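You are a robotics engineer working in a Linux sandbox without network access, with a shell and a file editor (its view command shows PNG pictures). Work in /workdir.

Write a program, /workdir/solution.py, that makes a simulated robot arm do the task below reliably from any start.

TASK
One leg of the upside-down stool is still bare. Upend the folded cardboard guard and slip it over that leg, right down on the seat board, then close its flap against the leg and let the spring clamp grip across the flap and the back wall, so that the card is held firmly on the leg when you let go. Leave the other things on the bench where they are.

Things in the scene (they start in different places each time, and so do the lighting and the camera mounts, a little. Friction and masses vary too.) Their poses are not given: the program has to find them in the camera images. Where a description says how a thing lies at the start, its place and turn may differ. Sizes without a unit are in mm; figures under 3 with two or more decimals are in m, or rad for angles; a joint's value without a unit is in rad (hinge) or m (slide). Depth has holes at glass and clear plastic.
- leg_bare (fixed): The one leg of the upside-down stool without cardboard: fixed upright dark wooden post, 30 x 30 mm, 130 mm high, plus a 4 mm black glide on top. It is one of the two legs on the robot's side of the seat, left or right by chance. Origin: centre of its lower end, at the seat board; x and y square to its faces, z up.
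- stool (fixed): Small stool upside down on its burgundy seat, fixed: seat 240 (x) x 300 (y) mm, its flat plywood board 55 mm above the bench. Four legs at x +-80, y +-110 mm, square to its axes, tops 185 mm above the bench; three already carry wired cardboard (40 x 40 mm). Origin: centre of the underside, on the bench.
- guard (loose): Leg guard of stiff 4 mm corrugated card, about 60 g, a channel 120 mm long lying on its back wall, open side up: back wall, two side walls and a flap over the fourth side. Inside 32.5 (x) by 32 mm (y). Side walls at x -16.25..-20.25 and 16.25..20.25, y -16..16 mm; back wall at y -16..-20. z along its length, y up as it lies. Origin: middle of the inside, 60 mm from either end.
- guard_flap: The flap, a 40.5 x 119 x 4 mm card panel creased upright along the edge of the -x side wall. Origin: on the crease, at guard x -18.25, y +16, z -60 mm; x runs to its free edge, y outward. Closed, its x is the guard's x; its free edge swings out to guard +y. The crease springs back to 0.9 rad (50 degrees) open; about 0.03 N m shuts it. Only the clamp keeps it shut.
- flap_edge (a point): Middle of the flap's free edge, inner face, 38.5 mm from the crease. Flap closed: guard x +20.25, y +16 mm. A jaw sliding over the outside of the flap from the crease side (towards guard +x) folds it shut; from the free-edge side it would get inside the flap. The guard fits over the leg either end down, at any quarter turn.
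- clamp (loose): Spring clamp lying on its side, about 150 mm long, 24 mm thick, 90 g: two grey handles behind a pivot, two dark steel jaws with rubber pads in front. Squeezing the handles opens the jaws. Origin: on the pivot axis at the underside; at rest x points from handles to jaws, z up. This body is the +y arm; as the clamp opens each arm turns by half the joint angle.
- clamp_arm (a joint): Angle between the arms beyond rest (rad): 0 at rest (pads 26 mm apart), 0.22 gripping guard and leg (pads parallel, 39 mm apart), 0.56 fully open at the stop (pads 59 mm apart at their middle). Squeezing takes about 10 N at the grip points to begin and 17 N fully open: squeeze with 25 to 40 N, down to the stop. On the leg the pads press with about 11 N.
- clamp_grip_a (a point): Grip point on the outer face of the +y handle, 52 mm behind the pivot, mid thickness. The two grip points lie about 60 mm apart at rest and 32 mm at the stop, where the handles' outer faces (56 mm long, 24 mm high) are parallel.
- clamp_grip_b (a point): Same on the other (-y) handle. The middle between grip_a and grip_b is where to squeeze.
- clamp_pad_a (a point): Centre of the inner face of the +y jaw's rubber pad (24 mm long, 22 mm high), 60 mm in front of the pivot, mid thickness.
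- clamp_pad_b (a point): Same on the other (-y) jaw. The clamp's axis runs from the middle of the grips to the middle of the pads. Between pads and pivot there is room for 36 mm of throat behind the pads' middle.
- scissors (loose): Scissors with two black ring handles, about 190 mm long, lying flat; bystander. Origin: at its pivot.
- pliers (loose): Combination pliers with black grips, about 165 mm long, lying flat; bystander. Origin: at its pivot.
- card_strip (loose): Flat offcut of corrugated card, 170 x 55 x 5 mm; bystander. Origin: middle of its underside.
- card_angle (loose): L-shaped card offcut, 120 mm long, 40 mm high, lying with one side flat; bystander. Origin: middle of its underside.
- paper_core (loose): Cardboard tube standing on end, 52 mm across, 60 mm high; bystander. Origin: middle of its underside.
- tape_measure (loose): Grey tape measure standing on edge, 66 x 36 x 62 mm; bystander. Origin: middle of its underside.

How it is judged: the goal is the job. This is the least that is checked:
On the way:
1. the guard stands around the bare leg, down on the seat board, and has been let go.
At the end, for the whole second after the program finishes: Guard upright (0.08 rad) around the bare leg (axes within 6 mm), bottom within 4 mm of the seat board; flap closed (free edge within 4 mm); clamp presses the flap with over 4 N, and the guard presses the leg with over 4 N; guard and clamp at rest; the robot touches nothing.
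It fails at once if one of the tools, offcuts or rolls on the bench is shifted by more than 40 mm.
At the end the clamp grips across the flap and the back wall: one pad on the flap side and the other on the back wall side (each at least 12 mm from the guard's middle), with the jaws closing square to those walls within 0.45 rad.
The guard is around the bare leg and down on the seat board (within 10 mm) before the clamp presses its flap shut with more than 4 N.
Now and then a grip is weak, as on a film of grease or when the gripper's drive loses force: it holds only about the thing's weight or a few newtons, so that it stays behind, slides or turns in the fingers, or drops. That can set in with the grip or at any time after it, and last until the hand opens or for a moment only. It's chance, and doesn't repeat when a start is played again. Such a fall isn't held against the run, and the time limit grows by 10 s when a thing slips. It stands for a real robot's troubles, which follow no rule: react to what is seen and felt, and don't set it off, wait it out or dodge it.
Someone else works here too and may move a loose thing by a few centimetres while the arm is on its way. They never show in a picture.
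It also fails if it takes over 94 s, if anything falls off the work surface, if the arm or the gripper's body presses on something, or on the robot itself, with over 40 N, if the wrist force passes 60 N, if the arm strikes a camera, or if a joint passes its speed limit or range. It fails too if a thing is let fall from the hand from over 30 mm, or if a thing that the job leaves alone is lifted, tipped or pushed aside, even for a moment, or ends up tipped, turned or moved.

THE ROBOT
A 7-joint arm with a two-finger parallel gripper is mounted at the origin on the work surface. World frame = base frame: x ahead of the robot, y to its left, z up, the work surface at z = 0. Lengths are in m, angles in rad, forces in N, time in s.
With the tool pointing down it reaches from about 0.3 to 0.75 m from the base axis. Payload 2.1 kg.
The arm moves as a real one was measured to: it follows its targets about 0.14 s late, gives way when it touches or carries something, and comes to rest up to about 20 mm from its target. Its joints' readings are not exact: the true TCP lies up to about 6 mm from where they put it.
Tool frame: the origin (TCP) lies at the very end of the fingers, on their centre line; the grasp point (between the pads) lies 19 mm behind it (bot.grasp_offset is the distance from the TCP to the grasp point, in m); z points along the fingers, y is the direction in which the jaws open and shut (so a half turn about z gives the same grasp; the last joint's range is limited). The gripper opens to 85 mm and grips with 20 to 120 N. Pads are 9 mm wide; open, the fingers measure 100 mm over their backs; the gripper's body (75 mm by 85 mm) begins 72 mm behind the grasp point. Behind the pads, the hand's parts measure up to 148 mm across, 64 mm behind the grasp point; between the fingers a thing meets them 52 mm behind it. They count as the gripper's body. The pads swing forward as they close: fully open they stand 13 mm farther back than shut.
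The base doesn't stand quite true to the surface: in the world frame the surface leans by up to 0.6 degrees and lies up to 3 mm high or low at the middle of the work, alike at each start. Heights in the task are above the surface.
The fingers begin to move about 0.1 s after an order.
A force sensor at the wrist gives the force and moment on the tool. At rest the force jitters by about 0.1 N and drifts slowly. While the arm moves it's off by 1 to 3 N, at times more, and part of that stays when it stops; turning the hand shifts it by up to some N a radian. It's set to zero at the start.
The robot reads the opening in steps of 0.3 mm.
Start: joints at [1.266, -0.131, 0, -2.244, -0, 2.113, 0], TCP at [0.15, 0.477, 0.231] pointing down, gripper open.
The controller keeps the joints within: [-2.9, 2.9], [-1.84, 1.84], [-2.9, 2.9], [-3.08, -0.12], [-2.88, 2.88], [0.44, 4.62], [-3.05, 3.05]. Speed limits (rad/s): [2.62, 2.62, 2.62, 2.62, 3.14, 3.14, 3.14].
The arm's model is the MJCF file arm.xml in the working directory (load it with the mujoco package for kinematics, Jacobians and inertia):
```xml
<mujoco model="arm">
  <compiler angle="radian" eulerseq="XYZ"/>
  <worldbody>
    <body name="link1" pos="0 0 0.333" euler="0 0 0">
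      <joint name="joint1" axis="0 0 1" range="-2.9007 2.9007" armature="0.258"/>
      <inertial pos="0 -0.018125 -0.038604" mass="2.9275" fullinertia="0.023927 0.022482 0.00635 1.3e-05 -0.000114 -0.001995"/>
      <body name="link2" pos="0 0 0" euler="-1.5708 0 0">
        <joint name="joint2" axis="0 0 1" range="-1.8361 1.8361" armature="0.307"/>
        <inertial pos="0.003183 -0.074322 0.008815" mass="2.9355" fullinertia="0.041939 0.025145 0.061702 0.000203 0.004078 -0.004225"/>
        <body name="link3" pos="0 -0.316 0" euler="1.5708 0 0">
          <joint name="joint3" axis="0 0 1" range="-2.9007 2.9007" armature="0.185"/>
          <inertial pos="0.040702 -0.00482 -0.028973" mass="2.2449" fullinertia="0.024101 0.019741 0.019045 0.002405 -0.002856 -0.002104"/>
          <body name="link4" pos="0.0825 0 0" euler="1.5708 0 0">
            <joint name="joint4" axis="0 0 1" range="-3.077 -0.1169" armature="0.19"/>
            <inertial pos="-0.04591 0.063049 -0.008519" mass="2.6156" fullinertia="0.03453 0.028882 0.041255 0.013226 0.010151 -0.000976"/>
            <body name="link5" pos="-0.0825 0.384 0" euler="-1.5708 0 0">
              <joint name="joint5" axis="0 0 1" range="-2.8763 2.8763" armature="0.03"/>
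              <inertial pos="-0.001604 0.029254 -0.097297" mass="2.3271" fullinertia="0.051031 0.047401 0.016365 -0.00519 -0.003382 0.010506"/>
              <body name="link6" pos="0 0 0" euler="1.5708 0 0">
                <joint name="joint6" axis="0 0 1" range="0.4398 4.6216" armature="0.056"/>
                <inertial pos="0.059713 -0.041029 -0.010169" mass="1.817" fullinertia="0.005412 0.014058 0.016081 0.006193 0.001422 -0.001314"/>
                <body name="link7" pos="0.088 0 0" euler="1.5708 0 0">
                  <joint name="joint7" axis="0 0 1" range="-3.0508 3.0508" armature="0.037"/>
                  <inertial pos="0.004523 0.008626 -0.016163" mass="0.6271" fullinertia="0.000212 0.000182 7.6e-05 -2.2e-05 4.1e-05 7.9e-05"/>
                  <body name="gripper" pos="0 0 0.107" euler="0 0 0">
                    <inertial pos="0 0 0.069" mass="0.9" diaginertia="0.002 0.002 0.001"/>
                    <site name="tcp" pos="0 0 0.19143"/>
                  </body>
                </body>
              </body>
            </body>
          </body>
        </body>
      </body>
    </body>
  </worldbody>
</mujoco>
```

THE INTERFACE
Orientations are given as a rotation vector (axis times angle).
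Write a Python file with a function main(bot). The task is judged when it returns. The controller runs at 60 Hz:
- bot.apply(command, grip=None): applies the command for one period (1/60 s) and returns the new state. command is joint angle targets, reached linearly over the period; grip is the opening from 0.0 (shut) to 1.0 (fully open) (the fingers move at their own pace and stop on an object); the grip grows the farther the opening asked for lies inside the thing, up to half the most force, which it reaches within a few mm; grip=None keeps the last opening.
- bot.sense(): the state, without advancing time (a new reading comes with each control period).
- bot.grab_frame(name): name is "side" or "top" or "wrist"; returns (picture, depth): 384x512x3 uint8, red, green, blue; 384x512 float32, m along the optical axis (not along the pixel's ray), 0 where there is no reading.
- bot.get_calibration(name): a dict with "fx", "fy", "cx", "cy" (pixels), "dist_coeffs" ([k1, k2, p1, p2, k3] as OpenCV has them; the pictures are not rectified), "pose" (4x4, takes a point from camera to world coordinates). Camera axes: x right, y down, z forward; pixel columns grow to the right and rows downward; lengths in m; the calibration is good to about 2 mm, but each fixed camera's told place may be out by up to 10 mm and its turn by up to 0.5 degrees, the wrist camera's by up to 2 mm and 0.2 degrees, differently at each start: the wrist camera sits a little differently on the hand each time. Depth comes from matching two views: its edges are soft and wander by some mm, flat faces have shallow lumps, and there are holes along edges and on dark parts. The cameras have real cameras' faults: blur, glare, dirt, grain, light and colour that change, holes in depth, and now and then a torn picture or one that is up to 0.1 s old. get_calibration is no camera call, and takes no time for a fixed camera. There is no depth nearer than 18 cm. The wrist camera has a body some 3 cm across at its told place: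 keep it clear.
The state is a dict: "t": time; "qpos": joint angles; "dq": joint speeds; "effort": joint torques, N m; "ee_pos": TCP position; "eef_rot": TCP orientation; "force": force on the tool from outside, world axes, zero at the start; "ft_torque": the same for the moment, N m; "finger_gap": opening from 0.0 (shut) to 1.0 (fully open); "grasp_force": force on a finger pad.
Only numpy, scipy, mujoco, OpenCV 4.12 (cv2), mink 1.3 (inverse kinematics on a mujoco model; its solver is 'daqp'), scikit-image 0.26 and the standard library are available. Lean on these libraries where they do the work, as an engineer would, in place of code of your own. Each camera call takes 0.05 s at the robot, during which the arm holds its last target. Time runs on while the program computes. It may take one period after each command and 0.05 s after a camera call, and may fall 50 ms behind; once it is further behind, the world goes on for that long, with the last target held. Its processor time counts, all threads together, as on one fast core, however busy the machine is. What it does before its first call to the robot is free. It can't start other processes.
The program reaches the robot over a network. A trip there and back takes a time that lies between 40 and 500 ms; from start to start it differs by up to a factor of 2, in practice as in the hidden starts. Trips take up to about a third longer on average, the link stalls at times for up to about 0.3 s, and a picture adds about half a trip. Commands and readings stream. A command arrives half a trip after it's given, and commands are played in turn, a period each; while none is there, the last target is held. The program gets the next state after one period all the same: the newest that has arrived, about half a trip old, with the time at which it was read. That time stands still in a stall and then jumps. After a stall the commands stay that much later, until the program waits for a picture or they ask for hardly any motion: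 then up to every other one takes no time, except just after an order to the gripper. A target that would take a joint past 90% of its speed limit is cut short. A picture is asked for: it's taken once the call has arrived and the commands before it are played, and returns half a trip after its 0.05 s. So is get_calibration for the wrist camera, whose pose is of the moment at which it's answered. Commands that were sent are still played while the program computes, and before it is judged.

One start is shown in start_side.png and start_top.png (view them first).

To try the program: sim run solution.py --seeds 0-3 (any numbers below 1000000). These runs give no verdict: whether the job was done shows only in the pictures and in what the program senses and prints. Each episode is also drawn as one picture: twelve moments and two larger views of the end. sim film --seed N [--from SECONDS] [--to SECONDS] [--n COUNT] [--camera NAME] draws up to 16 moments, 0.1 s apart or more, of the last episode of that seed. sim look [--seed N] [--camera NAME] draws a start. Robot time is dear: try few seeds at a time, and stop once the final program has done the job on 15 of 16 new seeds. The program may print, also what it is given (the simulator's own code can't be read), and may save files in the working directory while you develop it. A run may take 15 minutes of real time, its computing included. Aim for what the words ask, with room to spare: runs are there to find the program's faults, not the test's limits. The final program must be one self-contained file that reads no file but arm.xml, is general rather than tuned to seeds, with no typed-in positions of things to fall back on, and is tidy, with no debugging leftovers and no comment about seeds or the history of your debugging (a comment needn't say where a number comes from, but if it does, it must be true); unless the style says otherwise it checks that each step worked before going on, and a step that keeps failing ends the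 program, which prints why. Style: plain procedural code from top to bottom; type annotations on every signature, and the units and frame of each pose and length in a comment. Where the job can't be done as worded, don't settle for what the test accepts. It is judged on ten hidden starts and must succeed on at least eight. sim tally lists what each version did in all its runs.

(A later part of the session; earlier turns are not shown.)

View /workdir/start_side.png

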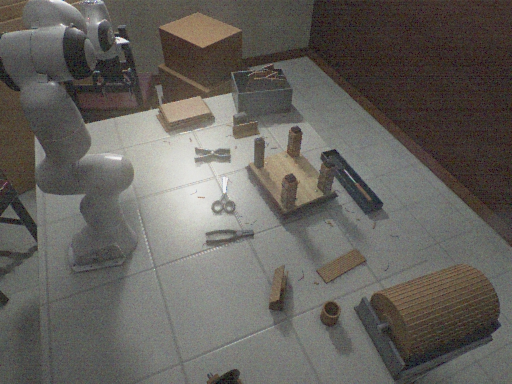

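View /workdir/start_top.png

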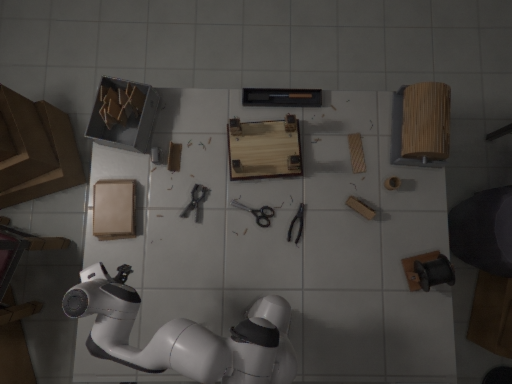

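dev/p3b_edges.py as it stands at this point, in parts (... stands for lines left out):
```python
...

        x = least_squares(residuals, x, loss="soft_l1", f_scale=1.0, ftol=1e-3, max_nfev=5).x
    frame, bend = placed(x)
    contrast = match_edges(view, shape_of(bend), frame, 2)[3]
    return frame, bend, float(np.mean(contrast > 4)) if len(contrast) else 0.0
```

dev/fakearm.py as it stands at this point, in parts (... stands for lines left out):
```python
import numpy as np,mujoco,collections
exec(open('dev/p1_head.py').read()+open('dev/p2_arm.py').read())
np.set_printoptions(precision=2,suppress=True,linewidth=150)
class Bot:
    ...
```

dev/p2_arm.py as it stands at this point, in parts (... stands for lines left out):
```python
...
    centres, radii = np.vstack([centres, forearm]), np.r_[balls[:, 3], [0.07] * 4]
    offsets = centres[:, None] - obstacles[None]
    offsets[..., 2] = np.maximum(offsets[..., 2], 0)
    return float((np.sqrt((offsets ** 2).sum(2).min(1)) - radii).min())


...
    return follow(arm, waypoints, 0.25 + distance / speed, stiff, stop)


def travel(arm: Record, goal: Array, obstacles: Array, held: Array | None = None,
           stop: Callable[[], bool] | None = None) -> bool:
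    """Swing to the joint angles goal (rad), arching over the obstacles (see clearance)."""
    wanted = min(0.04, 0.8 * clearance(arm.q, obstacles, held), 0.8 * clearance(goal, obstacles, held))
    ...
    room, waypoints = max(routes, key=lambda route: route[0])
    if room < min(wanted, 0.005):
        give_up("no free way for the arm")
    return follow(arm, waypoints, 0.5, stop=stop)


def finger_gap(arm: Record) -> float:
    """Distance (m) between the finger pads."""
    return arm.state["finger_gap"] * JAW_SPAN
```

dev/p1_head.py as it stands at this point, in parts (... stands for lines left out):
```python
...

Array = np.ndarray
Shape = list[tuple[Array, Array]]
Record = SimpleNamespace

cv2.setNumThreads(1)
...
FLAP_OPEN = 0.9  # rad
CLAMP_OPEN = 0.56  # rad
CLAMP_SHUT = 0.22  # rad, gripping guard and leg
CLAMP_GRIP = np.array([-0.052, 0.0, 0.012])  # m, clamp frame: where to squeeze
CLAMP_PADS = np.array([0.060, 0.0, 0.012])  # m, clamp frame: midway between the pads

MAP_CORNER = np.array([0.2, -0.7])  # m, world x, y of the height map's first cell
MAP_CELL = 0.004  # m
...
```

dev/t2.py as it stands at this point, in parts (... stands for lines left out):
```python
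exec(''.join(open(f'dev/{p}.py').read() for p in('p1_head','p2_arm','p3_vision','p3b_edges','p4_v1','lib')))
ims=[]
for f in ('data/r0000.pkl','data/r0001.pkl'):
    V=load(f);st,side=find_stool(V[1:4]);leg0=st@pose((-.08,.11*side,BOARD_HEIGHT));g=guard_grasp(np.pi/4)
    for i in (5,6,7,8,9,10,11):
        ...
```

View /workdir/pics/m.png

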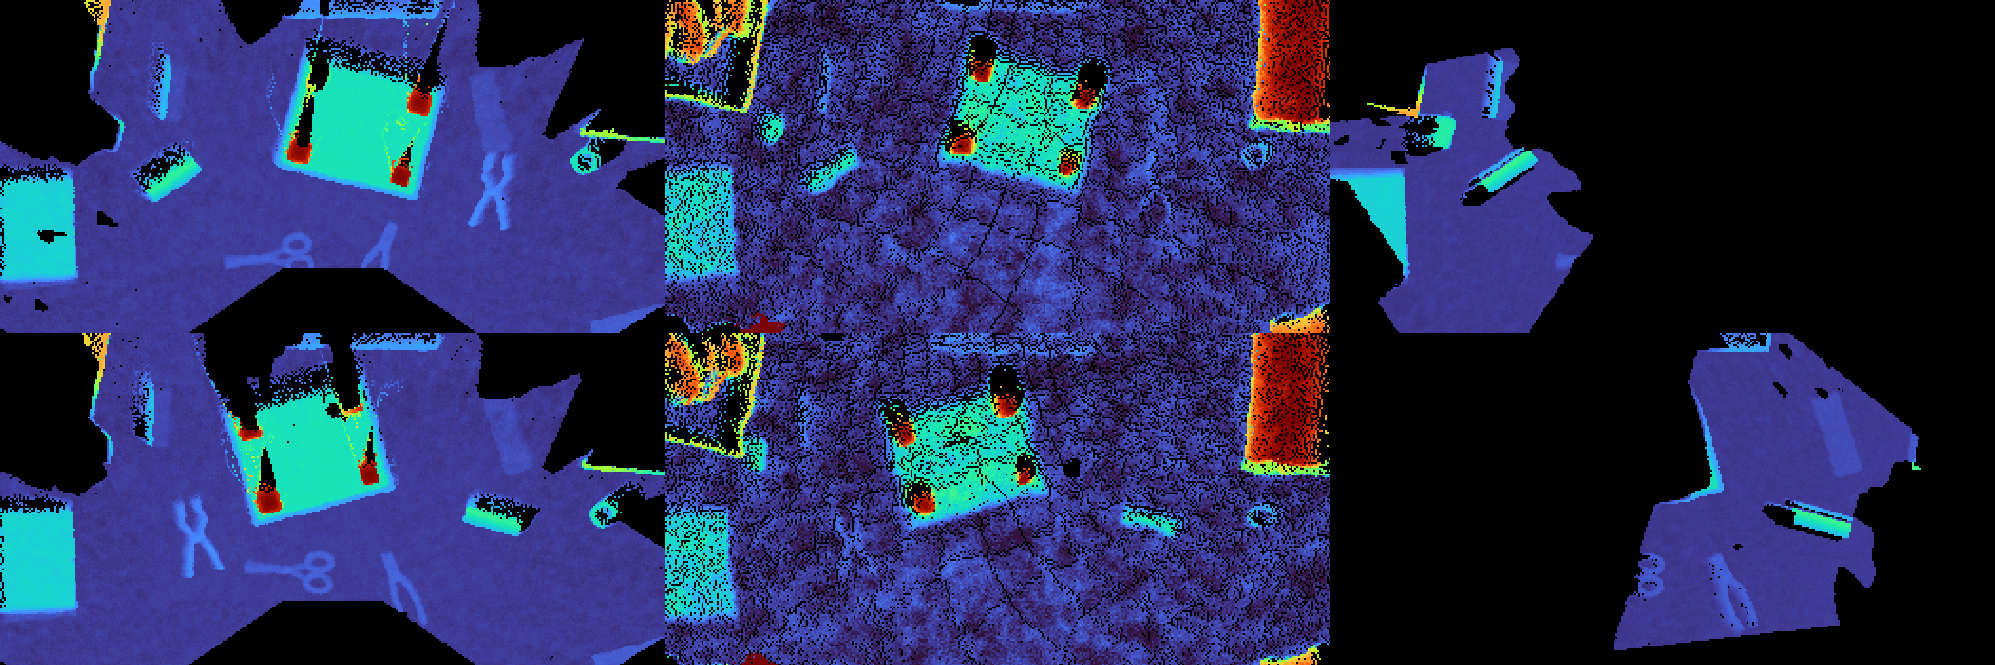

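```bash
cd /workdir; python - <<'E'
def sub(f,a,b):
    s=open(f).read();assert a in s,(f,a);open(f,'w').write(s.replace(a,b))
f='dev/p3_vision.py'
s=open(f).read()
s=s[:s.index('# ---------------------------------------------------------------- finding things')]
a=s.index('def fit_flat');b=s.index('def support')
s=s[:a]+'''def fit_cloud(shape: Shape, start: Array, points: Array, eye: Array, level: bool = True) -> Array:
    """World pose near start at which a shape fits world points (m) seen from the eye (world, m).

    If level, the shape only slides and turns as it would on the bench.
    """
    faces = facing(shape, transform(inverse(start), eye))
    points = thinned(points, 250)
    freedoms = np.diag([0.01, 0.01, 0.01, 0.2, 0.2, 0.2])[[0, 1, 5] if level else slice(None)]

    def residuals(x: Array) -> Array:
        return face_distances(faces, transform(inverse(nudged(start, x @ freedoms)), points))

    fit = least_squares(residuals, np.zeros(len(freedoms)), loss="soft_l1", f_scale=0.0015,
                        ftol=1e-3, max_nfev=12)
    return nudged(start, fit.x @ freedoms)


'''+s[b:]
a=s.index('    rows, columns = np.nonzero(depth)');b=s.index('def project')
s=s[:a]+'''    block = np.ones((3, 3), np.uint8)
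    step = cv2.dilate(depth, block) - cv2.erode(np.where(depth > 0, depth, np.float32(9)), block)
    rows, columns = np.nonzero((depth > 0) & (step < 0.05 * depth))  # no points afloat at edges
    rays = np.column_stack([columns, rows, np.ones(len(rows))]) @ np.linalg.inv(matrix).T
    return Record(picture=picture, depth=depth, matrix=matrix, camera=camera, eye=camera[:3, 3],
                  points=transform(camera, rays * depth[rows, columns, None]))


def look(arm: Record) -> Record:
    """A view from the wrist camera once the arm is still; its tool is the TCP's world pose."""
    hold(arm, 0.12, stiff=False)
    picture, depth = arm.bot.grab_frame("wrist")
    hold(arm, PERIOD, stiff=False)
    view = make_view(picture, depth, arm.lens, tool_now(arm) @ arm.mount)
    view.tool = tool_now(arm)
    return view


'''+s[b:]
s=s.replace('''    samples = np.vstack(samples)
''','''    if not samples:
        return 0.0, 0.0
    samples = np.vstack(samples)
''')
open(f,'w').write(s)
f='dev/p3b_edges.py'
sub(f,'''    contrast = match_edges(view, shape_of(bend), frame, 2)[3]
    return frame, bend, float(np.mean(contrast > 4)) if len(contrast) else 0.0
''','''    points, _, found, contrast = match_edges(view, shape_of(bend), frame, 2)
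    misses = np.linalg.norm(project(view, transform(frame, points))[0] - found, axis=1)
    hits = np.clip((contrast - 2) / 3, 0, 1) * np.exp(-(misses / 1.2) ** 2)
    return frame, bend, float(hits.sum() / max(len(hits), 20))
''')
sub('dev/p2_arm.py','''def finger_gap(arm: Record) -> float:
    """Distance (m) between the finger pads."""
    return arm.state["finger_gap"] * JAW_SPAN
''','''def bumped(arm: Record, limit: float) -> Callable[[], bool]:
    """A test for a move: has the wrist force changed by more than limit (N) since now?"""
    before = np.array(arm.state["force"])
    return lambda: bool(np.linalg.norm(arm.state["force"] - before) > limit)


def finger_gap(arm: Record) -> float:
    """Distance (m) between the finger pads."""
    return arm.state["finger_gap"] * JAW_SPAN


def move_fingers(arm: Record, gap: float, speed: float = 0.15) -> None:
    """Order the fingers to gap (m) at speed (m/s), the arm giving way, and wait until they stop."""
    count = int(abs(gap - arm.grip * JAW_SPAN) / speed / PERIOD) + 1
    for arm.grip in np.linspace(arm.grip, gap / JAW_SPAN, count + 1)[1:]:
        hold(arm, PERIOD, stiff=False)
    until = arm.state["t"] + 0.2 + arm.lag * PERIOD
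    while arm.state["t"] < until:
        before = finger_gap(arm)
        hold(arm, PERIOD, stiff=False)
        if abs(finger_gap(arm) - before) > 0.001:
            until = max(until, arm.state["t"] + 0.1)
''')
sub('dev/p2_arm.py','''    return float((np.sqrt((offsets ** 2).sum(2).min(1)) - radii).min())''','''    return float((np.minimum(np.sqrt((offsets ** 2).sum(2).min(1)), centres[:, 2] + 0.02) - radii).min())''')
sub('dev/p2_arm.py','''held: Array | None = None,
           stop: Callable[[], bool] | None = None) -> bool:''','''held: Array | None = None) -> None:''')
sub('dev/p2_arm.py','''    return follow(arm, waypoints, 0.5, stop=stop)''','''    follow(arm, waypoints, 0.5)''')
sub('dev/p1_head.py','''CLAMP_GRIP = np.array([-0.052, 0.0, 0.012])  # m, clamp frame: where to squeeze
CLAMP_PADS = np.array([0.060, 0.0, 0.012])  # m, clamp frame: midway between the pads
''','''GUARD_GRIP = np.array([0.0, 0.005, 0.044])  # m, guard frame: grasp point near its upper end
GUARD_SQUEEZE = 0.0385  # m, finger gap that holds the guard with about 35 N
CLAMP_SQUEEZE = 0.0295  # m, finger gap that holds the clamp at its stop with about 30 N
CLAMP_REACH = 0.046  # m from the clamp's pivot to the leg's axis; the pads' middle lies beyond
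CLAMP_LEVEL = 0.048  # m from the board up to the clamp's underside
ATTEMPTS = 4
''')
E
cat > dev/p4_find.py <<'E'
# ---------------------------------------------------------------- finding things

def find_stool(views: list[Record]) -> tuple[Array, int]:
    """World pose of the stool, and the side of its bare leg (see stool_shape)."""
    above = height_map(views)
    signs = (above > 0.04).astype(np.float32) - ((above > -0.5) & (above < 0.02))
    grid = (np.mgrid[-55:56, -55:56] * MAP_CELL).transpose(1, 2, 0)
    best = (0.0, np.eye(4))
    for yaw in np.arange(-0.75, 0.76, 0.075):
        outside = (np.abs(grid @ pose(rotvec=yaw * UP)[:2, :2]) - [0.12, 0.15]).max(2)
        template = (outside < 0).astype(np.float32) - ((outside > 0) & (outside < 0.03))
        scores = cv2.filter2D(signs, -1, template, borderType=cv2.BORDER_CONSTANT)
        cell = np.array(np.unravel_index(scores.argmax(), MAP_SIZE))
        if scores.max() > best[0]:
            best = (scores.max(), pose([*(MAP_CORNER + (cell + 0.5) * MAP_CELL), 0], yaw * UP))

    view = max(views, key=lambda view: support(view, stool_shape(0), best[1], 0.01)[0])
    plane = bench_plane(view.points)
    stool = raised(best[1], -heights(best[1][:3, 3], plane))
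    points = view.points[heights(view.points, plane) > BOARD_HEIGHT + 0.015]
    points = points[inside(stool_shape(0)[1:], stool, points, 0.02)]
    if len(points) < 200:
        give_up("the stool was not found")
    stool = fit_cloud(stool_shape(0), stool, points, view.eye)
    # The bare leg is the thinner of the two near ones.
    local = transform(inverse(stool), points[heights(points, plane) < BOARD_HEIGHT + 0.11])
    radii = {side: np.abs(local[:, :2] - [-0.08, 0.11 * side]).max(1) for side in (1, -1)}
    if min((radius < 0.03).sum() for radius in radii.values()) < 30:
        give_up("the stool's near legs were not seen")
    side = min(radii, key=lambda side: np.median(radii[side][radii[side] < 0.03]))
    print('stool radii', {k: round(1000*np.median(r[r < .03]), 1) for k, r in radii.items()}, side)  #DBG
    return fit_cloud(stool_shape(side), stool, points, view.eye), side


def loose_heaps(view: Record, world: Record, near: Array | None) -> list[Record]:
    """Separate heaps of world points (m) on the bench or the seat board, about near (world, m) if given.

    Each has the world height of what it stands on, its own height above that, and the centre, sides
    and yaw of the rectangle around it.
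    """
    plane = bench_plane(view.points)
    above = heights(view.points, plane)
    points = view.points[(above > 0.013) & (above < 0.2) & map_cells(view.points)[1]]
    points = thinned(points, 15000)
    points = points[~inside(stool_shape(world.bare_side), world.stool, points, 0.009)]
    cells = tuple(map_cells(points)[0].T)
    taken = np.zeros(MAP_SIZE, bool)
    taken[cells] = True
    labels = ndimage.label(ndimage.binary_dilation(taken), np.ones((3, 3)))[0][cells]
    heaps = []
    for label in np.nonzero(np.bincount(labels) > 60)[0]:
        heap = points[labels == label]
        centre, sides, degrees = cv2.minAreaRect(heap[:, :2].astype(np.float32))
        floor = -heights(np.array([*centre, 0]), plane)
        on_seat = (np.abs(transform(inverse(world.stool), heap)[:, :2]) < [0.12, 0.15]).all(1)
        floor += BOARD_HEIGHT * (on_seat.mean() > 0.6)
        if near is None or np.linalg.norm(centre - near[:2]) < 0.12:
            heaps.append(Record(points=heap, centre=np.array(centre), length=max(sides), width=min(sides),
                                yaw=np.radians(degrees + 90 * (sides[1] > sides[0])), floor=floor,
                                height=np.percentile(heap[:, 2], 97) - floor))
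    return heaps


def best_match(view: Record, shape: Shape, trials: list[tuple[Array, Array]], level: bool) -> Match:
    """The best fit of a shape among the trials, each world points (m) and a world pose to start from."""
    matches = [(0.0, np.eye(4))]
    for points, frame in trials:
        for _ in range(1 if level else 2):
            frame = fit_cloud(shape, frame, points, view.eye, level)
        misfit = face_distances(facing(shape, transform(inverse(frame), view.eye)),
                                transform(inverse(frame), thinned(points, 500)))
        confirmed, refuted = support(view, shape, frame, 0.006)
        matches.append((float(np.mean(np.abs(misfit) < 0.003) * np.sqrt(confirmed) * (1 - refuted)), frame))
    return max(matches, key=score_of)


def score_of(match: Match) -> float:
    """How well a match fits, 0 to 1."""
    return match[0]


def principal_axes(points: Array) -> tuple[Array, Array]:
    """The points' extents (m) along their principal axes, and those axes as rows, longest first."""
    axes = np.linalg.svd(points - points.mean(0), full_matrices=False)[2]
    return np.ptp(np.percentile(points @ axes.T, [1, 99], axis=0), axis=0), axes


def find_guard(view: Record, world: Record, near: Array | None, fallen: bool) -> Match:
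    """The guard lying on its back wall or, if it may have fallen, resting any way."""
    level, free = [], []
    for heap in loose_heaps(view, world, near):
        if 0.08 < heap.length < 0.2 and 0.025 < heap.width < 0.12 and 0.045 < heap.height < 0.08:
            for yaw in (heap.yaw, heap.yaw + np.pi):
                along = np.array([np.cos(yaw), np.sin(yaw), 0])
                level.append((heap.points, pose_from_axes([*heap.centre, heap.floor + 0.02],
                                                          np.cross(UP, along), along)))
        extents, axes = principal_axes(heap.points)
        if fallen and 0.085 < extents[0] < 0.15 and 0.025 < extents[1] < 0.09 and heap.height > 0.03:
            along = UP if abs(axes[0, 2]) > 0.85 else axes[0]
            across = np.cross(along, [1, 0, 0] if along is UP else UP)
            middle = [*heap.centre, heap.floor + heap.height / 2]
            start = pose_from_axes(middle, across / np.linalg.norm(across), along)
            free += [(heap.points, start @ pose(rotvec=(flip, 0, 0)) @ pose(rotvec=roll * UP) @ pose((0, -0.01, 0)))
                     for flip in (0, np.pi) for roll in np.arange(4) * np.pi / 2]
    match = best_match(view, guard_shape(FLAP_OPEN - 0.05), level, True)
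    if score_of(match) < 0.8:
        match = max(match, best_match(view, guard_shape(), free, False), key=score_of)
    return match


def find_clamp(view: Record, world: Record, near: Array | None, fallen: bool) -> Match:
    """The clamp lying on its side or, if it may have fallen, leaning on something."""
    level, free = [], []
    for heap in loose_heaps(view, world, near):
        if 0.1 < heap.length < 0.25 and 0.04 < heap.width < 0.16 and 0.017 < heap.height < 0.036:
            for yaw in heap.yaw + np.array([-0.15, 0.15, np.pi - 0.15, np.pi + 0.15]):
                level.append((heap.points, pose([*heap.centre, heap.floor], yaw * UP)))
        extents, axes = principal_axes(heap.points)
        if fallen and 0.09 < extents[0] < 0.19 and 0.035 < extents[1] < 0.11 and heap.height > 0.02:
            normal = axes[2] * np.sign(axes[2, 2])
            free += [(heap.points, pose_from_axes(heap.points.mean(0) - 0.02 * normal, sign * axes[0], normal))
                     for sign in (1, -1)]
    match = best_match(view, clamp_shape(), level, True)
    if score_of(match) < 0.75:
        match = max(match, best_match(view, clamp_shape(), free, False), key=score_of)
    return match


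def measure_leg(view: Record, leg: Array) -> Array | None:
    """World pose of the bare leg, refined from leg; None if the view does not bear it out."""
    points = view.points[inside(leg_shape(), leg, view.points, 0.012)]
    points = points[transform(inverse(leg), points)[:, 2] > 0.02]
    if len(points) < 100:
        return None
    start = leg.copy()
    start[:3, 3] = fit_cloud(leg_shape(), leg, points, view.eye)[:3, 3]
    found, _, quality = refine(view, lambda _: leg_shape(), start, LEG_HEIGHT * UP,
                               [0.003, 0.003, 0.003, 0.002, 0.002, 0.0005, 1])
    confirmed = support(view, leg_shape(), found, 0.004)[0]
    print('   leg', six(inverse(leg) @ found), round(quality, 2), round(confirmed, 2))  #DBG
    return found if quality > 0.5 and confirmed > 0.3 else None


def measure_held_guard(view: Record, held: Array) -> Array | None:
    """Pose of the guard in the tool frame, refined from held; None if it is gone or has swung far."""
    grip = transform(inverse(held), -GRASP_DEPTH * UP)
    best = (0.0, held)
    for swing, flap in ((0, 0.72), (0, 0.87), (0.13, 0.8), (-0.13, 0.8), (0.26, 0.8), (-0.26, 0.8)):
        start = view.tool @ held @ pose(grip, (swing, 0, 0)) @ pose(-grip)
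        found, angle, quality = refine(view, guard_shape, start, grip,
                                       [0.002, 0.004, 0.004, 0.05, 0.008, 0.004, 0.1], flap)
        confirmed, refuted = support(view, guard_shape(angle), found, 0.003)
        print('   held', six(inverse(view.tool @ held) @ found), np.round([angle, quality, confirmed, refuted], 2))  #DBG
        if confirmed > 0.03 and refuted < 0.05:
            best = max(best, (quality, inverse(view.tool) @ found), key=score_of)
        if score_of(best) > (0.75 if flap == 0.72 else 0.65):
            break
    return best[1] if score_of(best) > 0.55 else None


def measure_held_clamp(view: Record, held: Array) -> Array | None:
    """Pose of the open clamp in the tool frame, refined from held; None if it is gone or has swung."""
    grip = transform(inverse(held), -0.008 * UP)
    best = (0.0, held)
    for shift in (0, 0.005, -0.005):  # m along the clamp
        found, _, quality = refine(view, clamp_shape, view.tool @ held @ pose((shift, 0, 0)), grip,
                                   [0.005, 0.002, 0.002, 0.003, 0.03, 0.01, 0.005], CLAMP_OPEN)
        print('   clamp', six(inverse(view.tool @ held) @ found), round(quality, 2))  #DBG
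        best = max(best, (quality, inverse(view.tool) @ found), key=score_of)
        if score_of(best) > 0.6:
            break
    return best[1] if score_of(best) > 0.45 else None


E
cat > dev/p5_steps.py <<'E'
# ---------------------------------------------------------------- the bench

def remember(world: Record, view: Record) -> None:
    """Bring the height map up to date with a view taken with an empty hand."""
    seen = cv2.morphologyEx(height_map([view]), cv2.MORPH_CLOSE, np.ones((3, 3), np.uint8))
    world.above = np.where(seen > -0.5, seen, world.above)


def obstacles(world: Record, *leave_out: tuple[Shape, Array]) -> Array:
    """Tops (world, m) of what stands on the bench, without the given shapes at their world poses."""
    coarse = cv2.dilate(world.above, np.ones((3, 3), np.uint8))[1::3, 1::3]
    cells = np.argwhere(coarse > 0.008)
    tops = np.column_stack([MAP_CORNER + (3 * cells + 1.5) * MAP_CELL, coarse[tuple(cells.T)]])
    for shape, frame in leave_out:
        tops = tops[~inside(shape, frame, tops, 0.018)]
    return tops


def overview(arm: Record, world: Record, bearing: float, tilt: float = 0.31) -> Record:
    """A view from high up at a bearing (rad) about the base, the tool tilted outward by tilt (rad)."""
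    goal = pose(rotvec=bearing * UP) @ pose((0.45, 0, 0.34), (0, -tilt, 0)) @ pose(rotvec=(np.pi, 0, 0))
    rest = EASY_POSTURE + bearing * np.eye(7)[0]
    travel(arm, solve_ik(goal, rest, rest, 25)[0], obstacles(world))
    settle(arm, 0.004, 0.3)
    view = look(arm)
    remember(world, view)
    return view


def survey(arm: Record) -> Record:
    """Look the bench over: its height map, the stool, its bare leg, the guard and the clamp (world poses)."""
    calibration = arm.bot.get_calibration("top")
    top = make_view(*arm.bot.grab_frame("top"), calibration, calibration["pose"])
    top.points = top.points[top.points[:, 0] > 0.28]  # the robot itself starts nearer than this
    above = height_map([top])
    world = Record(above=np.where(above > 0.03, above, 0.0))
    views = [overview(arm, world, bearing) for bearing in (0.6, 0.0, -0.6)]
    world.stool, world.bare_side = find_stool(views)
    world.leg = world.stool @ pose((-0.08, 0.11 * world.bare_side, BOARD_HEIGHT))
    for name, find in (("guard", find_guard), ("clamp", find_clamp)):
        score, frame = max((find(view, world, None, False) for view in views), key=score_of)
        print(name, round(score, 2), frame[:3, 3])  #DBG
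        setattr(world, name, frame if score > 0.5 else None)
    return world


def search(arm: Record, world: Record, name: str, find: Finder) -> Array:
    """World pose of a thing whose place is not known, looked for all over the bench."""
    best = (0.0, np.eye(4))
    side = 0.6 * np.sign(arm.q[0] + arm.q[2])
    for bearing, tilt in ((0.0, 0.2), (side, 0.25), (-side, 0.25), (0.0, -0.1)):
        best = max(best, find(overview(arm, world, bearing, tilt), world, None, True), key=score_of)
        say(arm, f"search {best[0]:.2f} {best[1][:3]}")  #DBG
        if score_of(best) > 0.6:
            break
    if score_of(best) < 0.35:
        give_up(f"the {name} was not found")
    return best[1]


def say(arm: Record, text: str) -> None:
    """Print what is going on, with the time (s)."""
    print(f"{arm.state['t']:5.1f} s  {text}")


# ---------------------------------------------------------------- picking up and laying back

def plan_reach(goals: list[tuple[Array, float]], standoff: Any, around: Array,
               start: Array) -> tuple[float, int, Array] | None:
    """Choose among goals, each a world TCP pose and a cost of its own, starting from the joints start.

    A goal is entered in a straight line from standoff (m, its tool frame), clear of the obstacles
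    around. Returns the cost, the goal's index and the joint angles (rad) at the standoff.
    """
    plans = []
    for index, (goal, cost) in enumerate(goals):
        if plans and min(plan[0] for plan in plans) < cost + 0.3:
            continue
        for q in postures_for(goal @ pose(standoff)):
            line = line_waypoints(q, goal)
            if line is None:
                continue
            room = min(clearance(waypoint, around) for waypoint in line[::2].tolist() + [line[-1]])
            print('   plan', index, q, round(room, 3), round(strain(q), 2), round(strain(line[-1]), 2))  #DBG
            if room > -0.005:
                plans.append((cost + max(strain(q), strain(line[-1])) + 60 * max(0.0, 0.015 - room)
                              + 0.08 * np.abs(q - start).max(), index, q))
    return min(plans, key=lambda plan: plan[0], default=None)


def guard_grasp(end: int, quarter: int, slant: float) -> Array:
    """Pose of the TCP in the guard's frame (m) for a grasp near its +z (end 1) or -z (end -1) end.

    The tool leans by slant (rad) from the guard's length, the camera on the side of the other end.
    quarter counts quarter turns around the guard from the flap's side.
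    """
    along = np.array([0, -np.sin(slant), -np.cos(slant)])
    grasp = pose_from_axes(GUARD_GRIP + GRASP_DEPTH * along, np.cross([1, 0, 0], along) * -1, along)
    around_flap = pose((0, 0.013 * (quarter % 2), 0))
    return around_flap @ pose(rotvec=(0, np.pi * (end < 0), 0)) @ pose(rotvec=quarter * np.pi / 2 * UP) @ grasp


def guard_grasps(guard: Array) -> list[tuple[Array, float]]:
    """Grasps (TCP in the guard's frame) from above on the guard at this world pose, with their costs."""
    grasps = []
    for quarter in range(4):
        for slant, cost in ((0.785, 0.0), (0.95, 0.7), (0.65, 0.7)):
            for end in (1, -1):
                grasp = guard_grasp(end, quarter, slant)
                tool = guard @ grasp
                if tool[2, 2] < -0.45 and abs(tool[2, 1]) < 0.6:
                    grasps.append((grasp, cost + 3 * (quarter > 0)))
    return grasps


def clamp_grasps(clamp: Array) -> list[tuple[Array, float]]:
    """The grasp (TCP in the clamp's frame, m) from above, the camera over the jaws, with its cost."""
    return [(pose_from_axes([-0.052, 0, 0], np.array([-1.0, 0, 0]), -UP), 0.0)]


def reach_for(arm: Record, world: Record, thing: Record, frame: Array) -> tuple[Array, Array] | None:
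    """Bring the open fingers around a thing last seen at the world pose frame, looking again on the way.

    Returns its world pose and the grasp (TCP in its frame), or None if it is not there.
    """
    for _ in range(ATTEMPTS):
        grasps = thing.grasps(frame)
        plan = plan_reach([(frame @ grasp, cost) for grasp, cost in grasps], thing.standoff,
                          obstacles(world, (thing.shape, frame)), arm.q)
        if plan is None:
            give_up(f"the {thing.name} lies where the hand cannot take it")
        grasp = grasps[plan[1]][0]
        travel(arm, plan[2], obstacles(world))
        settle(arm, 0.003, 0.4)
        view = look(arm)
        score, seen = thing.find(view, world, frame[:3, 3], thing.fallen)
        if score < 0.45:
            view = look(arm)
            score, seen = thing.find(view, world, frame[:3, 3], True)
        remember(world, view)
        say(arm, f"seen {score:.2f} {six(inverse(frame) @ seen)}")  #DBG
        if score < 0.35:
            return None
        change, frame = inverse(frame @ grasp) @ seen @ grasp, seen
        if np.linalg.norm(change[:3, 3]) > 0.012 or np.linalg.norm(turn_of(change)) > 0.15:
            continue
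        start = tool_pose(arm.q)
        if move_line(arm, frame @ grasp, 0.11, stop=bumped(arm, 6)):
            settle(arm, 0.0015, 0.5)
            return frame, grasp
        say(arm, f"bumped into something on the way to the {thing.name}")
        move_line(arm, start, 0.12)
    return None


def lift(arm: Record, world: Record, thing: Record, frame: Array) -> None:
    """Raise the hand, and strike the thing that lay at the world pose frame off the height map."""
    cells = np.argwhere(world.above > 0.008)
    tops = np.column_stack([MAP_CORNER + (cells + 0.5) * MAP_CELL, world.above[tuple(cells.T)]])
    mine = inside(thing.shape, frame, tops, 0.012) & ~inside(stool_shape(0), world.stool, tops, 0.005)
    world.above[tuple(cells[mine].T)] = 0.0
    move_line(arm, raised(tool_pose(arm.q), 0.12), 0.16)
    settle(arm, 0.004, 0.2)


def back_off(arm: Record, distance: float = 0.11) -> None:
    """Open the fingers and draw the hand back along them by distance (m)."""
    move_fingers(arm, JAW_SPAN)
    move_line(arm, tool_pose(arm.q) @ pose(-distance * UP), 0.16)
    settle(arm, 0.004, 0.2)


def lay_back(arm: Record, world: Record, thing: Record) -> None:
    """Lay a thing that has shifted in the fingers down where it was first taken, and let go.

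    The hand comes down in an arc about the thing's far edge, so the bench turns it back if it hangs.
    """
    rest = tool_pose(thing.home_posture)
    spoke = transform(rest, -0.012 * UP) - thing.home_edge
    axis = np.cross(spoke, UP) / np.linalg.norm(spoke[:2])
    arc = [thing.home_posture]
    for angle in np.linspace(0, np.arctan2(np.linalg.norm(spoke[:2]), spoke[2]), 9)[1:]:
        goal = pose(transform(pose(rotvec=angle * axis), spoke) - spoke) @ rest
        arc.append(solve_ik(goal, arc[-1], arc[-1], 8)[0])
    above = raised(tool_pose(arc[-1]), 0.05)
    hanging = np.array([[*(rest[2, :3] * -depth), 0.03] for depth in (0.03, 0.09)])
    travel(arm, solve_ik(above, arc[-1], arc[-1], 10)[0], obstacles(world), hanging)
    move_line(arm, tool_pose(arc[-1]), 0.1, stop=bumped(arm, 15))
    follow(arm, np.array([arm.q] + arc[-2::-1]), 1.8, stop=bumped(arm, 25))
    move_fingers(arm, 0.065, 0.07)
    back_off(arm)


def recover(arm: Record, world: Record, thing: Record) -> Array | None:
    """Free the hand after a bad grip; returns the thing's world pose if that is known."""
    thing.fallen = True
    if arm.state["grasp_force"] < 1 and finger_gap(arm) < arm.grip * JAW_SPAN + 0.0004:
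        say(arm, f"the {thing.name} is not in the hand")
        move_fingers(arm, JAW_SPAN)
        return None
    say(arm, f"the {thing.name} has shifted in the fingers; laying it back")
    lay_back(arm, world, thing)
    return thing.home


def mark_home(arm: Record, thing: Record, frame: Array, far_edge: Any) -> None:
    """Note where a thing was first taken: its world pose, the posture, and its far edge (its frame, m)."""
    if thing.home is None:
        thing.home, thing.home_posture, thing.home_edge = frame, arm.q, transform(frame, far_edge)


def balls_for(held: Array, centres: Any, radius: float) -> Array:
    """Balls (see clearance) of a radius (m) at centres (m) in the frame of a thing held at this tool-frame pose."""
    return np.column_stack([transform(held, centres), np.full(len(centres), radius)])


# ---------------------------------------------------------------- the guard

def guard_balls(held: Array) -> Array:
    """Balls (see clearance) around the guard at this pose in the tool frame."""
    return balls_for(held, [[0, 0.01, z] for z in (-0.035, 0, 0.035)], 0.04)


def standing(held: Array, yaw: float) -> Array:
    """Pose of the guard upright over an origin, held end up, its x axis at yaw (rad) about z."""
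    flip = np.pi * (inverse(held)[2, 3] < 0)
    return pose(GUARD_HALF * UP, yaw * UP) @ pose(rotvec=(flip, 0, 0))


def stand_up(arm: Record, world: Record, thing: Record, held: Array) -> Array:
    """Stand the guard, held by the wrong walls, on end so that it can be taken from its flap's side.

    held is its pose in the tool frame; returns its world pose.
    """
    spot = pose([*thing.home[:2, 3], thing.home[2, 3] - 0.02])
    around, options = obstacles(world), []
    for yaw in np.arange(8) * np.pi / 4:
        guard = spot @ standing(held, yaw)
        put = plan_reach([(guard @ inverse(held), 0.0)], (guard @ inverse(held))[2, :3] * 0.06, around, arm.q)
        take = put and plan_reach([(guard @ guard_grasp(int(np.sign(guard[2, 2])), 0, 0.785), 0.0)],
                                  thing.standoff, around, put[2])
        if take:
            options.append((put[0] + take[0], guard, put[2]))
    if not options:
        give_up("there is no room to stand the guard up")
    _, guard, q = min(options, key=lambda option: option[0])
    travel(arm, q, around, guard_balls(held))
    settle(arm, 0.003, 0.4)
    move_line(arm, raised(guard @ inverse(held), -0.015), 0.05, stop=bumped(arm, 3))
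    move_fingers(arm, 0.06, 0.06)
    back_off(arm)
    return guard


def plan_seat(arm: Record, world: Record, held: Array) -> tuple[Array, Array]:
    """How the guard, at the pose held in the tool frame, is to sit on the leg, its crease outward.

    Returns its pose in the leg's frame and the joint angles (rad) from which to view guard and leg.
    """
    around, options = obstacles(world, (leg_shape(), world.leg)), []
    for yaw, cost in ((0.0, 0.0), (-world.bare_side * np.pi / 2, 0.5)):
        seat = standing(held, yaw)
        tool = world.leg @ seat @ inverse(held)
        # Beside and above the leg, so that the camera sees past the guard.
        aside = tool[2, :3] * 0.17 + [0, 0.045, 0] + 0.02 * held[:3, 1]
        plan = plan_reach([(tool, cost)], aside, around, arm.q)
        if plan:
            options.append((plan[0], seat, plan[2]))
    if not options:
        give_up("the leg cannot be reached with the guard")
    return min(options, key=lambda option: option[0])[1:]


def slip_over(arm: Record, world: Record, seat: Array, held: Array) -> str:
    """From the viewing posture, bring the guard down over the leg to the pose seat (leg's frame).

    held is its pose in the tool frame. Returns "down", "slipped" or "blocked"; unless it is "down"
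    the guard is left clear above the leg.
    """
    def tool_at(height: float, offset: Any = (0, 0)) -> Array:
        """World TCP pose with the guard's lower end at height (m) over the board, offset in its x, y (m)."""
        return world.leg @ pose(height * UP) @ seat @ pose((offset[0], offset[1], 0)) @ inverse(held)

    def height_now() -> float:
        """Height (m) of the guard's lower end over the board."""
        return (inverse(world.leg) @ tool_now(arm) @ held)[2, 3] - GUARD_HALF

    for _ in range(3):
        view = look(arm)
        leg, measured = measure_leg(view, world.leg), measure_held_guard(view, held)
        if leg is not None and measured is not None:
            break
    if measured is None:
        return "slipped"
    if leg is None:
        give_up("the bare leg was not seen where the survey put it")
    world.leg, held = leg, measured

    # There is more play on the flap's side than at the back wall, so the leg enters nearer the flap.
    for offset in 0.001 * np.array([(0, -1), (0, -2.5), (1.5, -1), (-1.5, -1), (0, 1), (3, -1.5), (-3, -1.5)]):
        move_line(arm, tool_at(LEG_HEIGHT + 0.009, offset), 0.08)
        settle(arm, 0.0007, 0.8)
        entered = move_line(arm, tool_at(LEG_HEIGHT - 0.014, offset), 0.03, stop=bumped(arm, 4))
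        hold(arm, arm.lag * PERIOD, stiff=False)
        entered = entered and height_now() < LEG_HEIGHT - 0.008
        measured = measure_held_guard(look(arm), held)
        say(arm, f"peck {offset} {entered} {height_now():.4f} {arm.state['force']}")  #DBG
        if measured is None:
            move_line(arm, tool_at(LEG_HEIGHT + 0.04), 0.08)
            return "slipped"
        held = measured
        if entered and height_now() < LEG_HEIGHT - 0.006:
            break
    else:
        move_line(arm, tool_at(LEG_HEIGHT + 0.04), 0.08)
        return "blocked"

    offset = (inverse(world.leg @ seat) @ tool_now(arm) @ held)[:2, 3]
    for stiff in (False, True):
        move_line(arm, tool_at(-0.004, offset), 0.08, stiff, bumped(arm, 15))
        hold(arm, 0.1 + arm.lag * PERIOD, stiff)
        say(arm, f"down {height_now():.4f} {arm.state['force']}")  #DBG
        if height_now() < 0.005:
            return "down"
    move_line(arm, tool_at(LEG_HEIGHT + 0.04, offset), 0.08, stiff=False)
    return "blocked"


def guard_is_seated(arm: Record, world: Record, seat: Array) -> bool:
    """Whether the wrist camera shows the guard at the pose seat (leg's frame), down on the board."""
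    for _ in range(2):
        view = look(arm)
        found, flap, quality = refine(view, guard_shape, world.leg @ seat, (0, 0, 0),
                                      [0.002, 0.002, 0.004, 0.01, 0.01, 0.03, 0.1], FLAP_OPEN)
        error = (inverse(world.leg) @ found)[:3, 3] - seat[:3, 3]
        confirmed = support(view, guard_shape(flap), found, 0.004)[0]
        say(arm, f"seated {error} {flap:.2f} {quality:.2f} {confirmed:.2f}")  #DBG
        if confirmed > 0.5 and np.abs(error).max() < 0.005:
            return True
    return False


def fit_guard(arm: Record, world: Record) -> Array:
    """Take the guard, upend it and leave it on the leg; returns its pose in the leg's frame."""
    thing = Record(name="guard", shape=guard_shape(), find=find_guard, grasps=guard_grasps,
                   standoff=(-0.02, 0, -0.11), home=None, fallen=False)
    frame = world.guard
    for _ in range(ATTEMPTS + 1):
        if frame is None:
            frame = search(arm, world, thing.name, find_guard)
        reached = reach_for(arm, world, thing, frame)
        if reached is None:
            frame = None
            continue
        frame, grasp = reached
        held = inverse(grasp)
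        mark_home(arm, thing, frame, (0, -0.02, -GUARD_HALF * np.sign(grasp[2, 3])))
        from_flap_side = grasp[1, 2] < -0.3
        move_fingers(arm, GUARD_SQUEEZE if abs(grasp[0, 1]) > 0.5 else GUARD_SQUEEZE - 0.002)
        say(arm, f"grip {finger_gap(arm):.4f} {arm.state['grasp_force']:.1f}")  #DBG
        if arm.state["grasp_force"] < 10 or finger_gap(arm) > 0.043:
            say(arm, "no firm grip on the guard")
            back_off(arm)
            continue
        lift(arm, world, thing, frame)
        if not from_flap_side:
            held[:3, 3] += 0.013 * held[:3, 1] * (abs(grasp[0, 1]) < 0.5)  # the closing fingers centre it
            frame = stand_up(arm, world, thing, held)
            continue
        held = measure_held_guard(look(arm), held)
        if held is None:
            frame = recover(arm, world, thing)
            continue
        say(arm, "holding the guard")

        seat, q = plan_seat(arm, world, held)
        travel(arm, q, obstacles(world), guard_balls(held))
        settle(arm, 0.003, 0.4)
        outcome = slip_over(arm, world, seat, held)
        if outcome == "down":
            back_off(arm)
            frame = None
        else:
            say(arm, f"the guard did not go over the leg: {outcome}")
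            frame = recover(arm, world, thing)
        if frame is None and guard_is_seated(arm, world, seat):
            say(arm, "the guard stands on the board, around the leg")
            return seat
        thing.fallen = True
    give_up("the guard could not be put on the leg")


# ---------------------------------------------------------------- the clamp

def clamp_is_open(arm: Record) -> bool:
    """Whether the fingers hold the clamp's handles squeezed to their stop."""
    return arm.state["grasp_force"] > 10 and finger_gap(arm) < 0.034


def push_on(arm: Record, world: Record, seat: Array, held: Array) -> Array | None:
    """Slide the open clamp, at the pose held in the tool frame, over flap and back wall from the crease.

    seat is the guard's pose in the leg's frame. Returns the clamp's pose in the leg's frame, or None
    if it has shifted in the fingers; then it is left clear of the guard.
    """
    place = pose(rotvec=np.arctan2(seat[1, 0], seat[0, 0]) * UP) @ pose((-CLAMP_REACH, 0, CLAMP_LEVEL))

    def tool_at(offset: Any) -> Array:
        """World TCP pose with the clamp offset from its place (m, in its own frame)."""
        return world.leg @ place @ pose(offset) @ inverse(held)

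    before, high = np.array([-0.058, 0, 0]), 0.11 * UP  # m, clamp frame
    # Beside and above the leg, so that the camera sees past the jaws.
    aside = held[:3, :3] @ (np.array([0.02, 0.08, 0]) + high)
    plan = plan_reach([(tool_at(before) , 0.0)], aside, obstacles(world, (leg_shape(), world.leg)), arm.q)
    if plan is None:
        give_up("the leg cannot be reached with the clamp")
    travel(arm, plan[2], obstacles(world), balls_for(held, [[0, 0, 0.012], [0.05, 0, 0.012]], 0.035))
    settle(arm, 0.003, 0.4)
    for _ in range(2):
        view = look(arm)
        measured = measure_held_clamp(view, held) if clamp_is_open(arm) else None
        if measured is not None:
            break
    else:
        return None
    held = measured
    covered = [*guard_shape(), (inverse(seat) @ leg_shape()[0][0], leg_shape()[0][1])]
    found, _, quality = refine(view, lambda _: covered, world.leg @ seat, (0, 0, 0),
                               [0.005, 0.005, 0.003, 0.002, 0.002, 0.002, 1])
    confirmed = support(view, covered, found, 0.004)[0]
    print('   covered', six(inverse(world.leg @ seat) @ found), round(quality, 2), round(confirmed, 2))  #DBG
    if confirmed > 0.4:
        world.leg[:3, 3] = (found @ inverse(seat))[:3, 3]

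    move_line(arm, tool_at(before + 0.8 * high), 0.14)
    clear = move_line(arm, tool_at(before), 0.12, stop=bumped(arm, 6))
    settle(arm, 0.0015, 0.4)
    clear = clear and move_line(arm, tool_at((0, 0, 0)), 0.05, stop=bumped(arm, 10))
    settle(arm, 0.0015, 0.4)
    say(arm, f"pushed {clear} {six(inverse(tool_at((0, 0, 0))) @ tool_now(arm))} {arm.state['force']}")  #DBG
    measured = measure_held_clamp(look(arm), held) if clamp_is_open(arm) else None
    if clear and measured is not None:
        return place
    move_line(arm, tool_pose(arm.q) @ pose(held[:3, :3] @ before), 0.08)
    move_line(arm, raised(tool_pose(arm.q), 0.14), 0.14)
    return None


def clamp_holds(arm: Record, world: Record, seat: Array, place: Array) -> bool:
    """Whether the wrist camera shows the flap shut and the clamp on it (poses in the leg's frame)."""
    for _ in range(2):
        view = look(arm)
        guard, flap, q1 = refine(view, guard_shape, world.leg @ seat, (0, 0, 0),
                                [0.003, 0.003, 0.003, 0.01, 0.01, 0.02, 0.1], 0.0)
        clamp, opening, q2 = refine(view, clamp_shape, world.leg @ place @ pose((0.002, 0, 0)), (0.05, 0, 0.012),
                                   [0.005, 0.003, 0.005, 0.02, 0.1, 0.05, 0.05], CLAMP_SHUT)
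        c1, c2 = support(view, guard_shape(flap), guard, 0.004), support(view, clamp_shape(opening)[:2] + clamp_shape(opening)[6:7], clamp, 0.005)
        say(arm, f"final {six(inverse(world.leg @ seat) @ guard)} {flap:.2f} {q1:.2f} {np.round(c1, 2)} | {six(inverse(world.leg @ place) @ clamp)} {opening:.2f} {q2:.2f} {np.round(c2, 2)}")  #DBG
        if abs(flap) < 0.15 and c2[0] > 0.4:
            return True
    return False


def fit_clamp(arm: Record, world: Record, seat: Array) -> None:
    """Take the clamp and leave it gripping the guard, whose pose in the leg's frame is seat."""
    thing = Record(name="clamp", shape=clamp_shape(), find=find_clamp, grasps=clamp_grasps,
                   standoff=(0, 0, -0.13), home=None, fallen=False)
    frame = world.clamp
    for _ in range(ATTEMPTS):
        if frame is None:
            frame = search(arm, world, thing.name, find_clamp)
        reached = reach_for(arm, world, thing, frame)
        if reached is None:
            frame = None
            continue
        frame, grasp = reached
        mark_home(arm, thing, frame, (0.072, 0, 0))
        move_fingers(arm, 0.066)
        move_fingers(arm, CLAMP_SQUEEZE, 0.06)
        say(arm, f"grip {finger_gap(arm):.4f} {arm.state['grasp_force']:.1f}")  #DBG
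        if not clamp_is_open(arm):
            say(arm, "no firm grip on the clamp")
            back_off(arm, 0.13)
            continue
        # As the handles close, the pivot moves ahead and the pads swing forward, lifting the hand.
        held = inverse(pose((-0.006, 0, 0.005)) @ grasp)
        lift(arm, world, thing, frame)
        held = measure_held_clamp(look(arm), held) if clamp_is_open(arm) else None
        if held is not None:
            say(arm, "holding the clamp open")
        place = None if held is None else push_on(arm, world, seat, held)
        if place is None:
            frame = recover(arm, world, thing)
            continue
        move_fingers(arm, 0.056, 0.04)
        back_off(arm, 0.13)
        if clamp_holds(arm, world, seat, place):
            say(arm, "the clamp holds the flap shut on the leg")
            return
        say(arm, "the clamp does not hold the flap")
        frame, thing.fallen = None, True
    give_up("the clamp could not be put on the guard")


def main(bot: Any) -> None:
    """Do the job, or print why it could not be done."""
    arm = connect(bot)
    try:
        world = survey(arm)
        seat = fit_guard(arm, world)
        fit_clamp(arm, world, seat)
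    except RuntimeError as reason:
        say(arm, f"giving up: {reason}")
E
sed -i 's/^Record = SimpleNamespace/Record = SimpleNamespace\nMatch = tuple[float, Array]  # score from 0 to 1, pose\nFinder = Callable[[Record, Record, Array | None, bool], Match]/' dev/p1_head.py
cat >> dev/rec.py <<'E'
def six(T):return np.round(np.r_[T[:3,3],turn_of(T)]*1000,1)
E
cat > dev/build.sh <<'E'
cd /workdir; cat dev/p1_head.py dev/p2_arm.py dev/p3_vision.py dev/p3b_edges.py dev/p4_find.py dev/p5_steps.py > dev/all.py
grep -v '#DBG' dev/all.py > solution.py; cat dev/all.py dev/rec.py $1 > dev/run.py
E
sh dev/build.sh
cat > dev/t2.py <<'E'
exec(open('dev/all.py').read()+open('dev/lib.py').read())
print(guard_grasp(1,0,.785))
for f in ('data/r0000.pkl','data/r0001.pkl'):
    V=load(f);st,side=find_stool(V[1:4]);print(six(st));leg0=st@pose((-.08,.11*side,BOARD_HEIGHT));g=guard_grasp(1,0,.785);w=Record(stool=st,bare_side=side)
    for v in V[1:4]:print([round(fn(v,w,None,k)[0],2) for fn in(find_guard,find_clamp) for k in(0,1)])
    for i in (5,6,9,10,12):print(i);measure_held_guard(V[i],inverse(g))
    measure_leg(V[6],leg0)
    for i in(15,16,17,18,19,20):print(i);measure_held_clamp(V[i],inverse(pose((-0.006, 0, 0.01)) @clamp_grasps(0)[0][0]))
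E
export OMP_NUM_THREADS=1 OPENBLAS_NUM_THREADS=1; python dev/t2.py
```

```text
[[ 0.   -1.    0.    0.  ]
 [-0.71  0.   -0.71 -0.01]
 [ 0.71  0.   -0.71  0.03]
 [ 0.    0.    0.    1.  ]]
stool radii {1: np.float64(20.1), -1: np.float64(18.9)} -1
[ 634.51  -56.38    3.87    0.      0.   -250.78]
[0.89, 0.89, 0.0, 0.15]
[0.92, 0.92, 0.67, 0.82]
[0.0, 0.0, 0.67, 0.84]
5
   held [ -0.79   0.25   1.22 -19.58  17.99  -1.84] [0.68 0.83 0.24 0.  ]
6
   held [-0.79  0.08  1.59  4.28 16.11 -0.99] [0.69 0.81 0.23 0.  ]
9
   held [-0.77 -0.    1.55  3.97 16.8  -0.42] [0.69 0.83 0.24 0.  ]
10
   held [-0.78  0.01  1.51  3.36 17.15 -0.96] [0.69 0.83 0.22 0.  ]
12
   held [ -0.27 -10.2  -10.3   47.58  -3.72   0.2 ] [0.69 0.29 0.   0.69]
   held [  0.46  -6.24 -10.15  75.7   -3.93  -0.04] [0.71 0.28 0.   0.69]
   held [  0.67  -1.69 -12.15 145.48  -5.79  -0.78] [0.71 0.31 0.   0.67]
   held [  0.22 -27.53 -14.02  -1.38  -9.05   0.33] [0.74 0.37 0.   0.7 ]
   held [ -0.62  11.81  -3.23 252.78  -2.49  -0.53] [0.63 0.28 0.   0.71]
   held [ -0.01 -26.8  -14.06 -89.09  -5.49  -0.47] [0.73 0.36 0.   0.63]
   leg [-0.2  -2.71 -0.42 -0.6  -1.94  0.1 ] 0.66 0.84
15
   clamp [  1.68  -1.08   1.48   3.24  -9.15 -11.99] 0.58
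   clamp [  2.05  -0.9    1.32   8.63   6.65 -13.59] 0.55
   clamp [  1.36  -1.03   1.09   4.11  -9.64 -12.13] 0.58
16
   clamp [  1.78  -0.81   0.64   2.38   1.34 -15.23] 0.62
17
   clamp [  1.78  -0.74   0.41   3.55  -1.69 -14.27] 0.55
   clamp [  1.71  -0.71   0.31   3.39  -1.86 -14.31] 0.55
   clamp [ -6.1   -0.48  -3.85   2.    27.3  -10.67] 0.41
18
   clamp [  1.36  -0.58  -1.38   4.89  31.16 -10.79] 0.47
   clamp [  4.6   -0.66  -0.16   3.22  -6.39 -13.16] 0.45
   clamp [ -0.42  -0.47  -1.23   5.   -27.63 -10.01] 0.49
19
   clamp [ -3.33   1.55  -8.27  -1.12   6.46 -27.65] 0.29
   clamp [ 7.05  0.2  -8.06 -1.2  10.34  9.54] 0.36
   clamp [ -3.44   1.31  -7.73  -0.47  -6.25 -31.38] 0.31
20
   clamp [ 3.52 -0.42 -3.11 -1.02 13.29 12.38] 0.31
   clamp [ 3.53 -0.15 -2.71 -0.89  7.12 14.01] 0.32
   clamp [ -4.78   0.59   2.53  -0.61 -27.1   18.64] 0.28
stool radii {1: np.float64(20.6), -1: np.float64(19.1)} -1
[650.62  49.99   1.12   0.     0.   266.45]
[0.0, 0.58, 0.56, 0.79]
[0.63, 0.72, 0.71, 0.84]
[0.93, 0.93, 0.0, 0.2]
5
   held [ -1.45   1.83   2.44 -19.33  -2.78  -5.31] [0.68 0.85 0.19 0.  ]
6
   held [-1.3   1.45  2.68  3.48 -2.7  -1.61] [0.7 0.8 0.2 0. ]
9
   held [-1.33  1.47  2.48  5.37 -3.92 -0.81] [0.7  0.83 0.19 0.  ]
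10
   held [-1.26  1.59  2.64  3.66 -4.15  0.01] [0.7  0.81 0.19 0.  ]
12
   held [  0.22   4.56   2.89 -51.35   7.28  -0.32] [0.7  0.42 0.   0.59]
   held [  0.26   4.61   2.28 -43.06   7.13   0.16] [0.7  0.4  0.   0.59]
   held [ 0.12  8.88  2.7  62.91  3.18  0.11] [0.69 0.39 0.   0.61]
   held [   0.56  -20.94   -8.84 -111.89    3.74    0.55] [0.76 0.45 0.   0.56]
   held [  0.18  15.4    5.46 212.44  -3.09  -1.22] [0.68 0.45 0.   0.62]
   held [   0.62  -21.37   -7.16 -214.36    5.67    0.8 ] [0.76 0.45 0.   0.58]
   leg [-4.22 -0.66 -0.7  -1.99 -0.3   0.1 ] 0.74 0.86
15
   clamp [  1.18   0.2    2.8   10.85  -6.44 -22.28] 0.61
16
   clamp [  1.18   0.62   1.35   5.95   9.4  -26.49] 0.57
   clamp [  1.2    0.11   2.88   3.78  -9.41 -22.81] 0.57
   clamp [  1.1    0.68   1.23   7.55  13.98 -26.76] 0.57
17
   clamp [  1.03   0.14   2.94   5.54  -6.78 -21.73] 0.52
   clamp [  1.23   0.11   3.16   5.61  -8.4  -21.81] 0.51
   clamp [ -0.03   0.21   1.72   4.64 -15.36 -21.31] 0.49
18
   clamp [  0.81   0.86   1.74   1.53  -8.19 -18.95] 0.47
   clamp [  0.71   0.55   1.41   2.55  -1.11 -17.9 ] 0.5
   clamp [ -2.46   0.95  -3.49   0.83   1.72 -20.5 ] 0.43
19
   clamp [ 0.98  0.31 -3.48  0.66 21.07 -8.64] 0.34
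   clamp [ 9.06  1.87 -2.06  0.38  7.63  9.96] 0.35
   clamp [-4.86  0.29 -5.6   0.18 42.93  7.09] 0.31
20
   clamp [ 0.21  0.17  1.01 -0.19 -5.83  6.97] 0.24
   clamp [ 3.81  0.46 -0.21 -0.95 35.82  8.55] 0.22
   clamp [ -1.88   0.98   5.7    0.13 -90.23  22.8 ] 0.22
```

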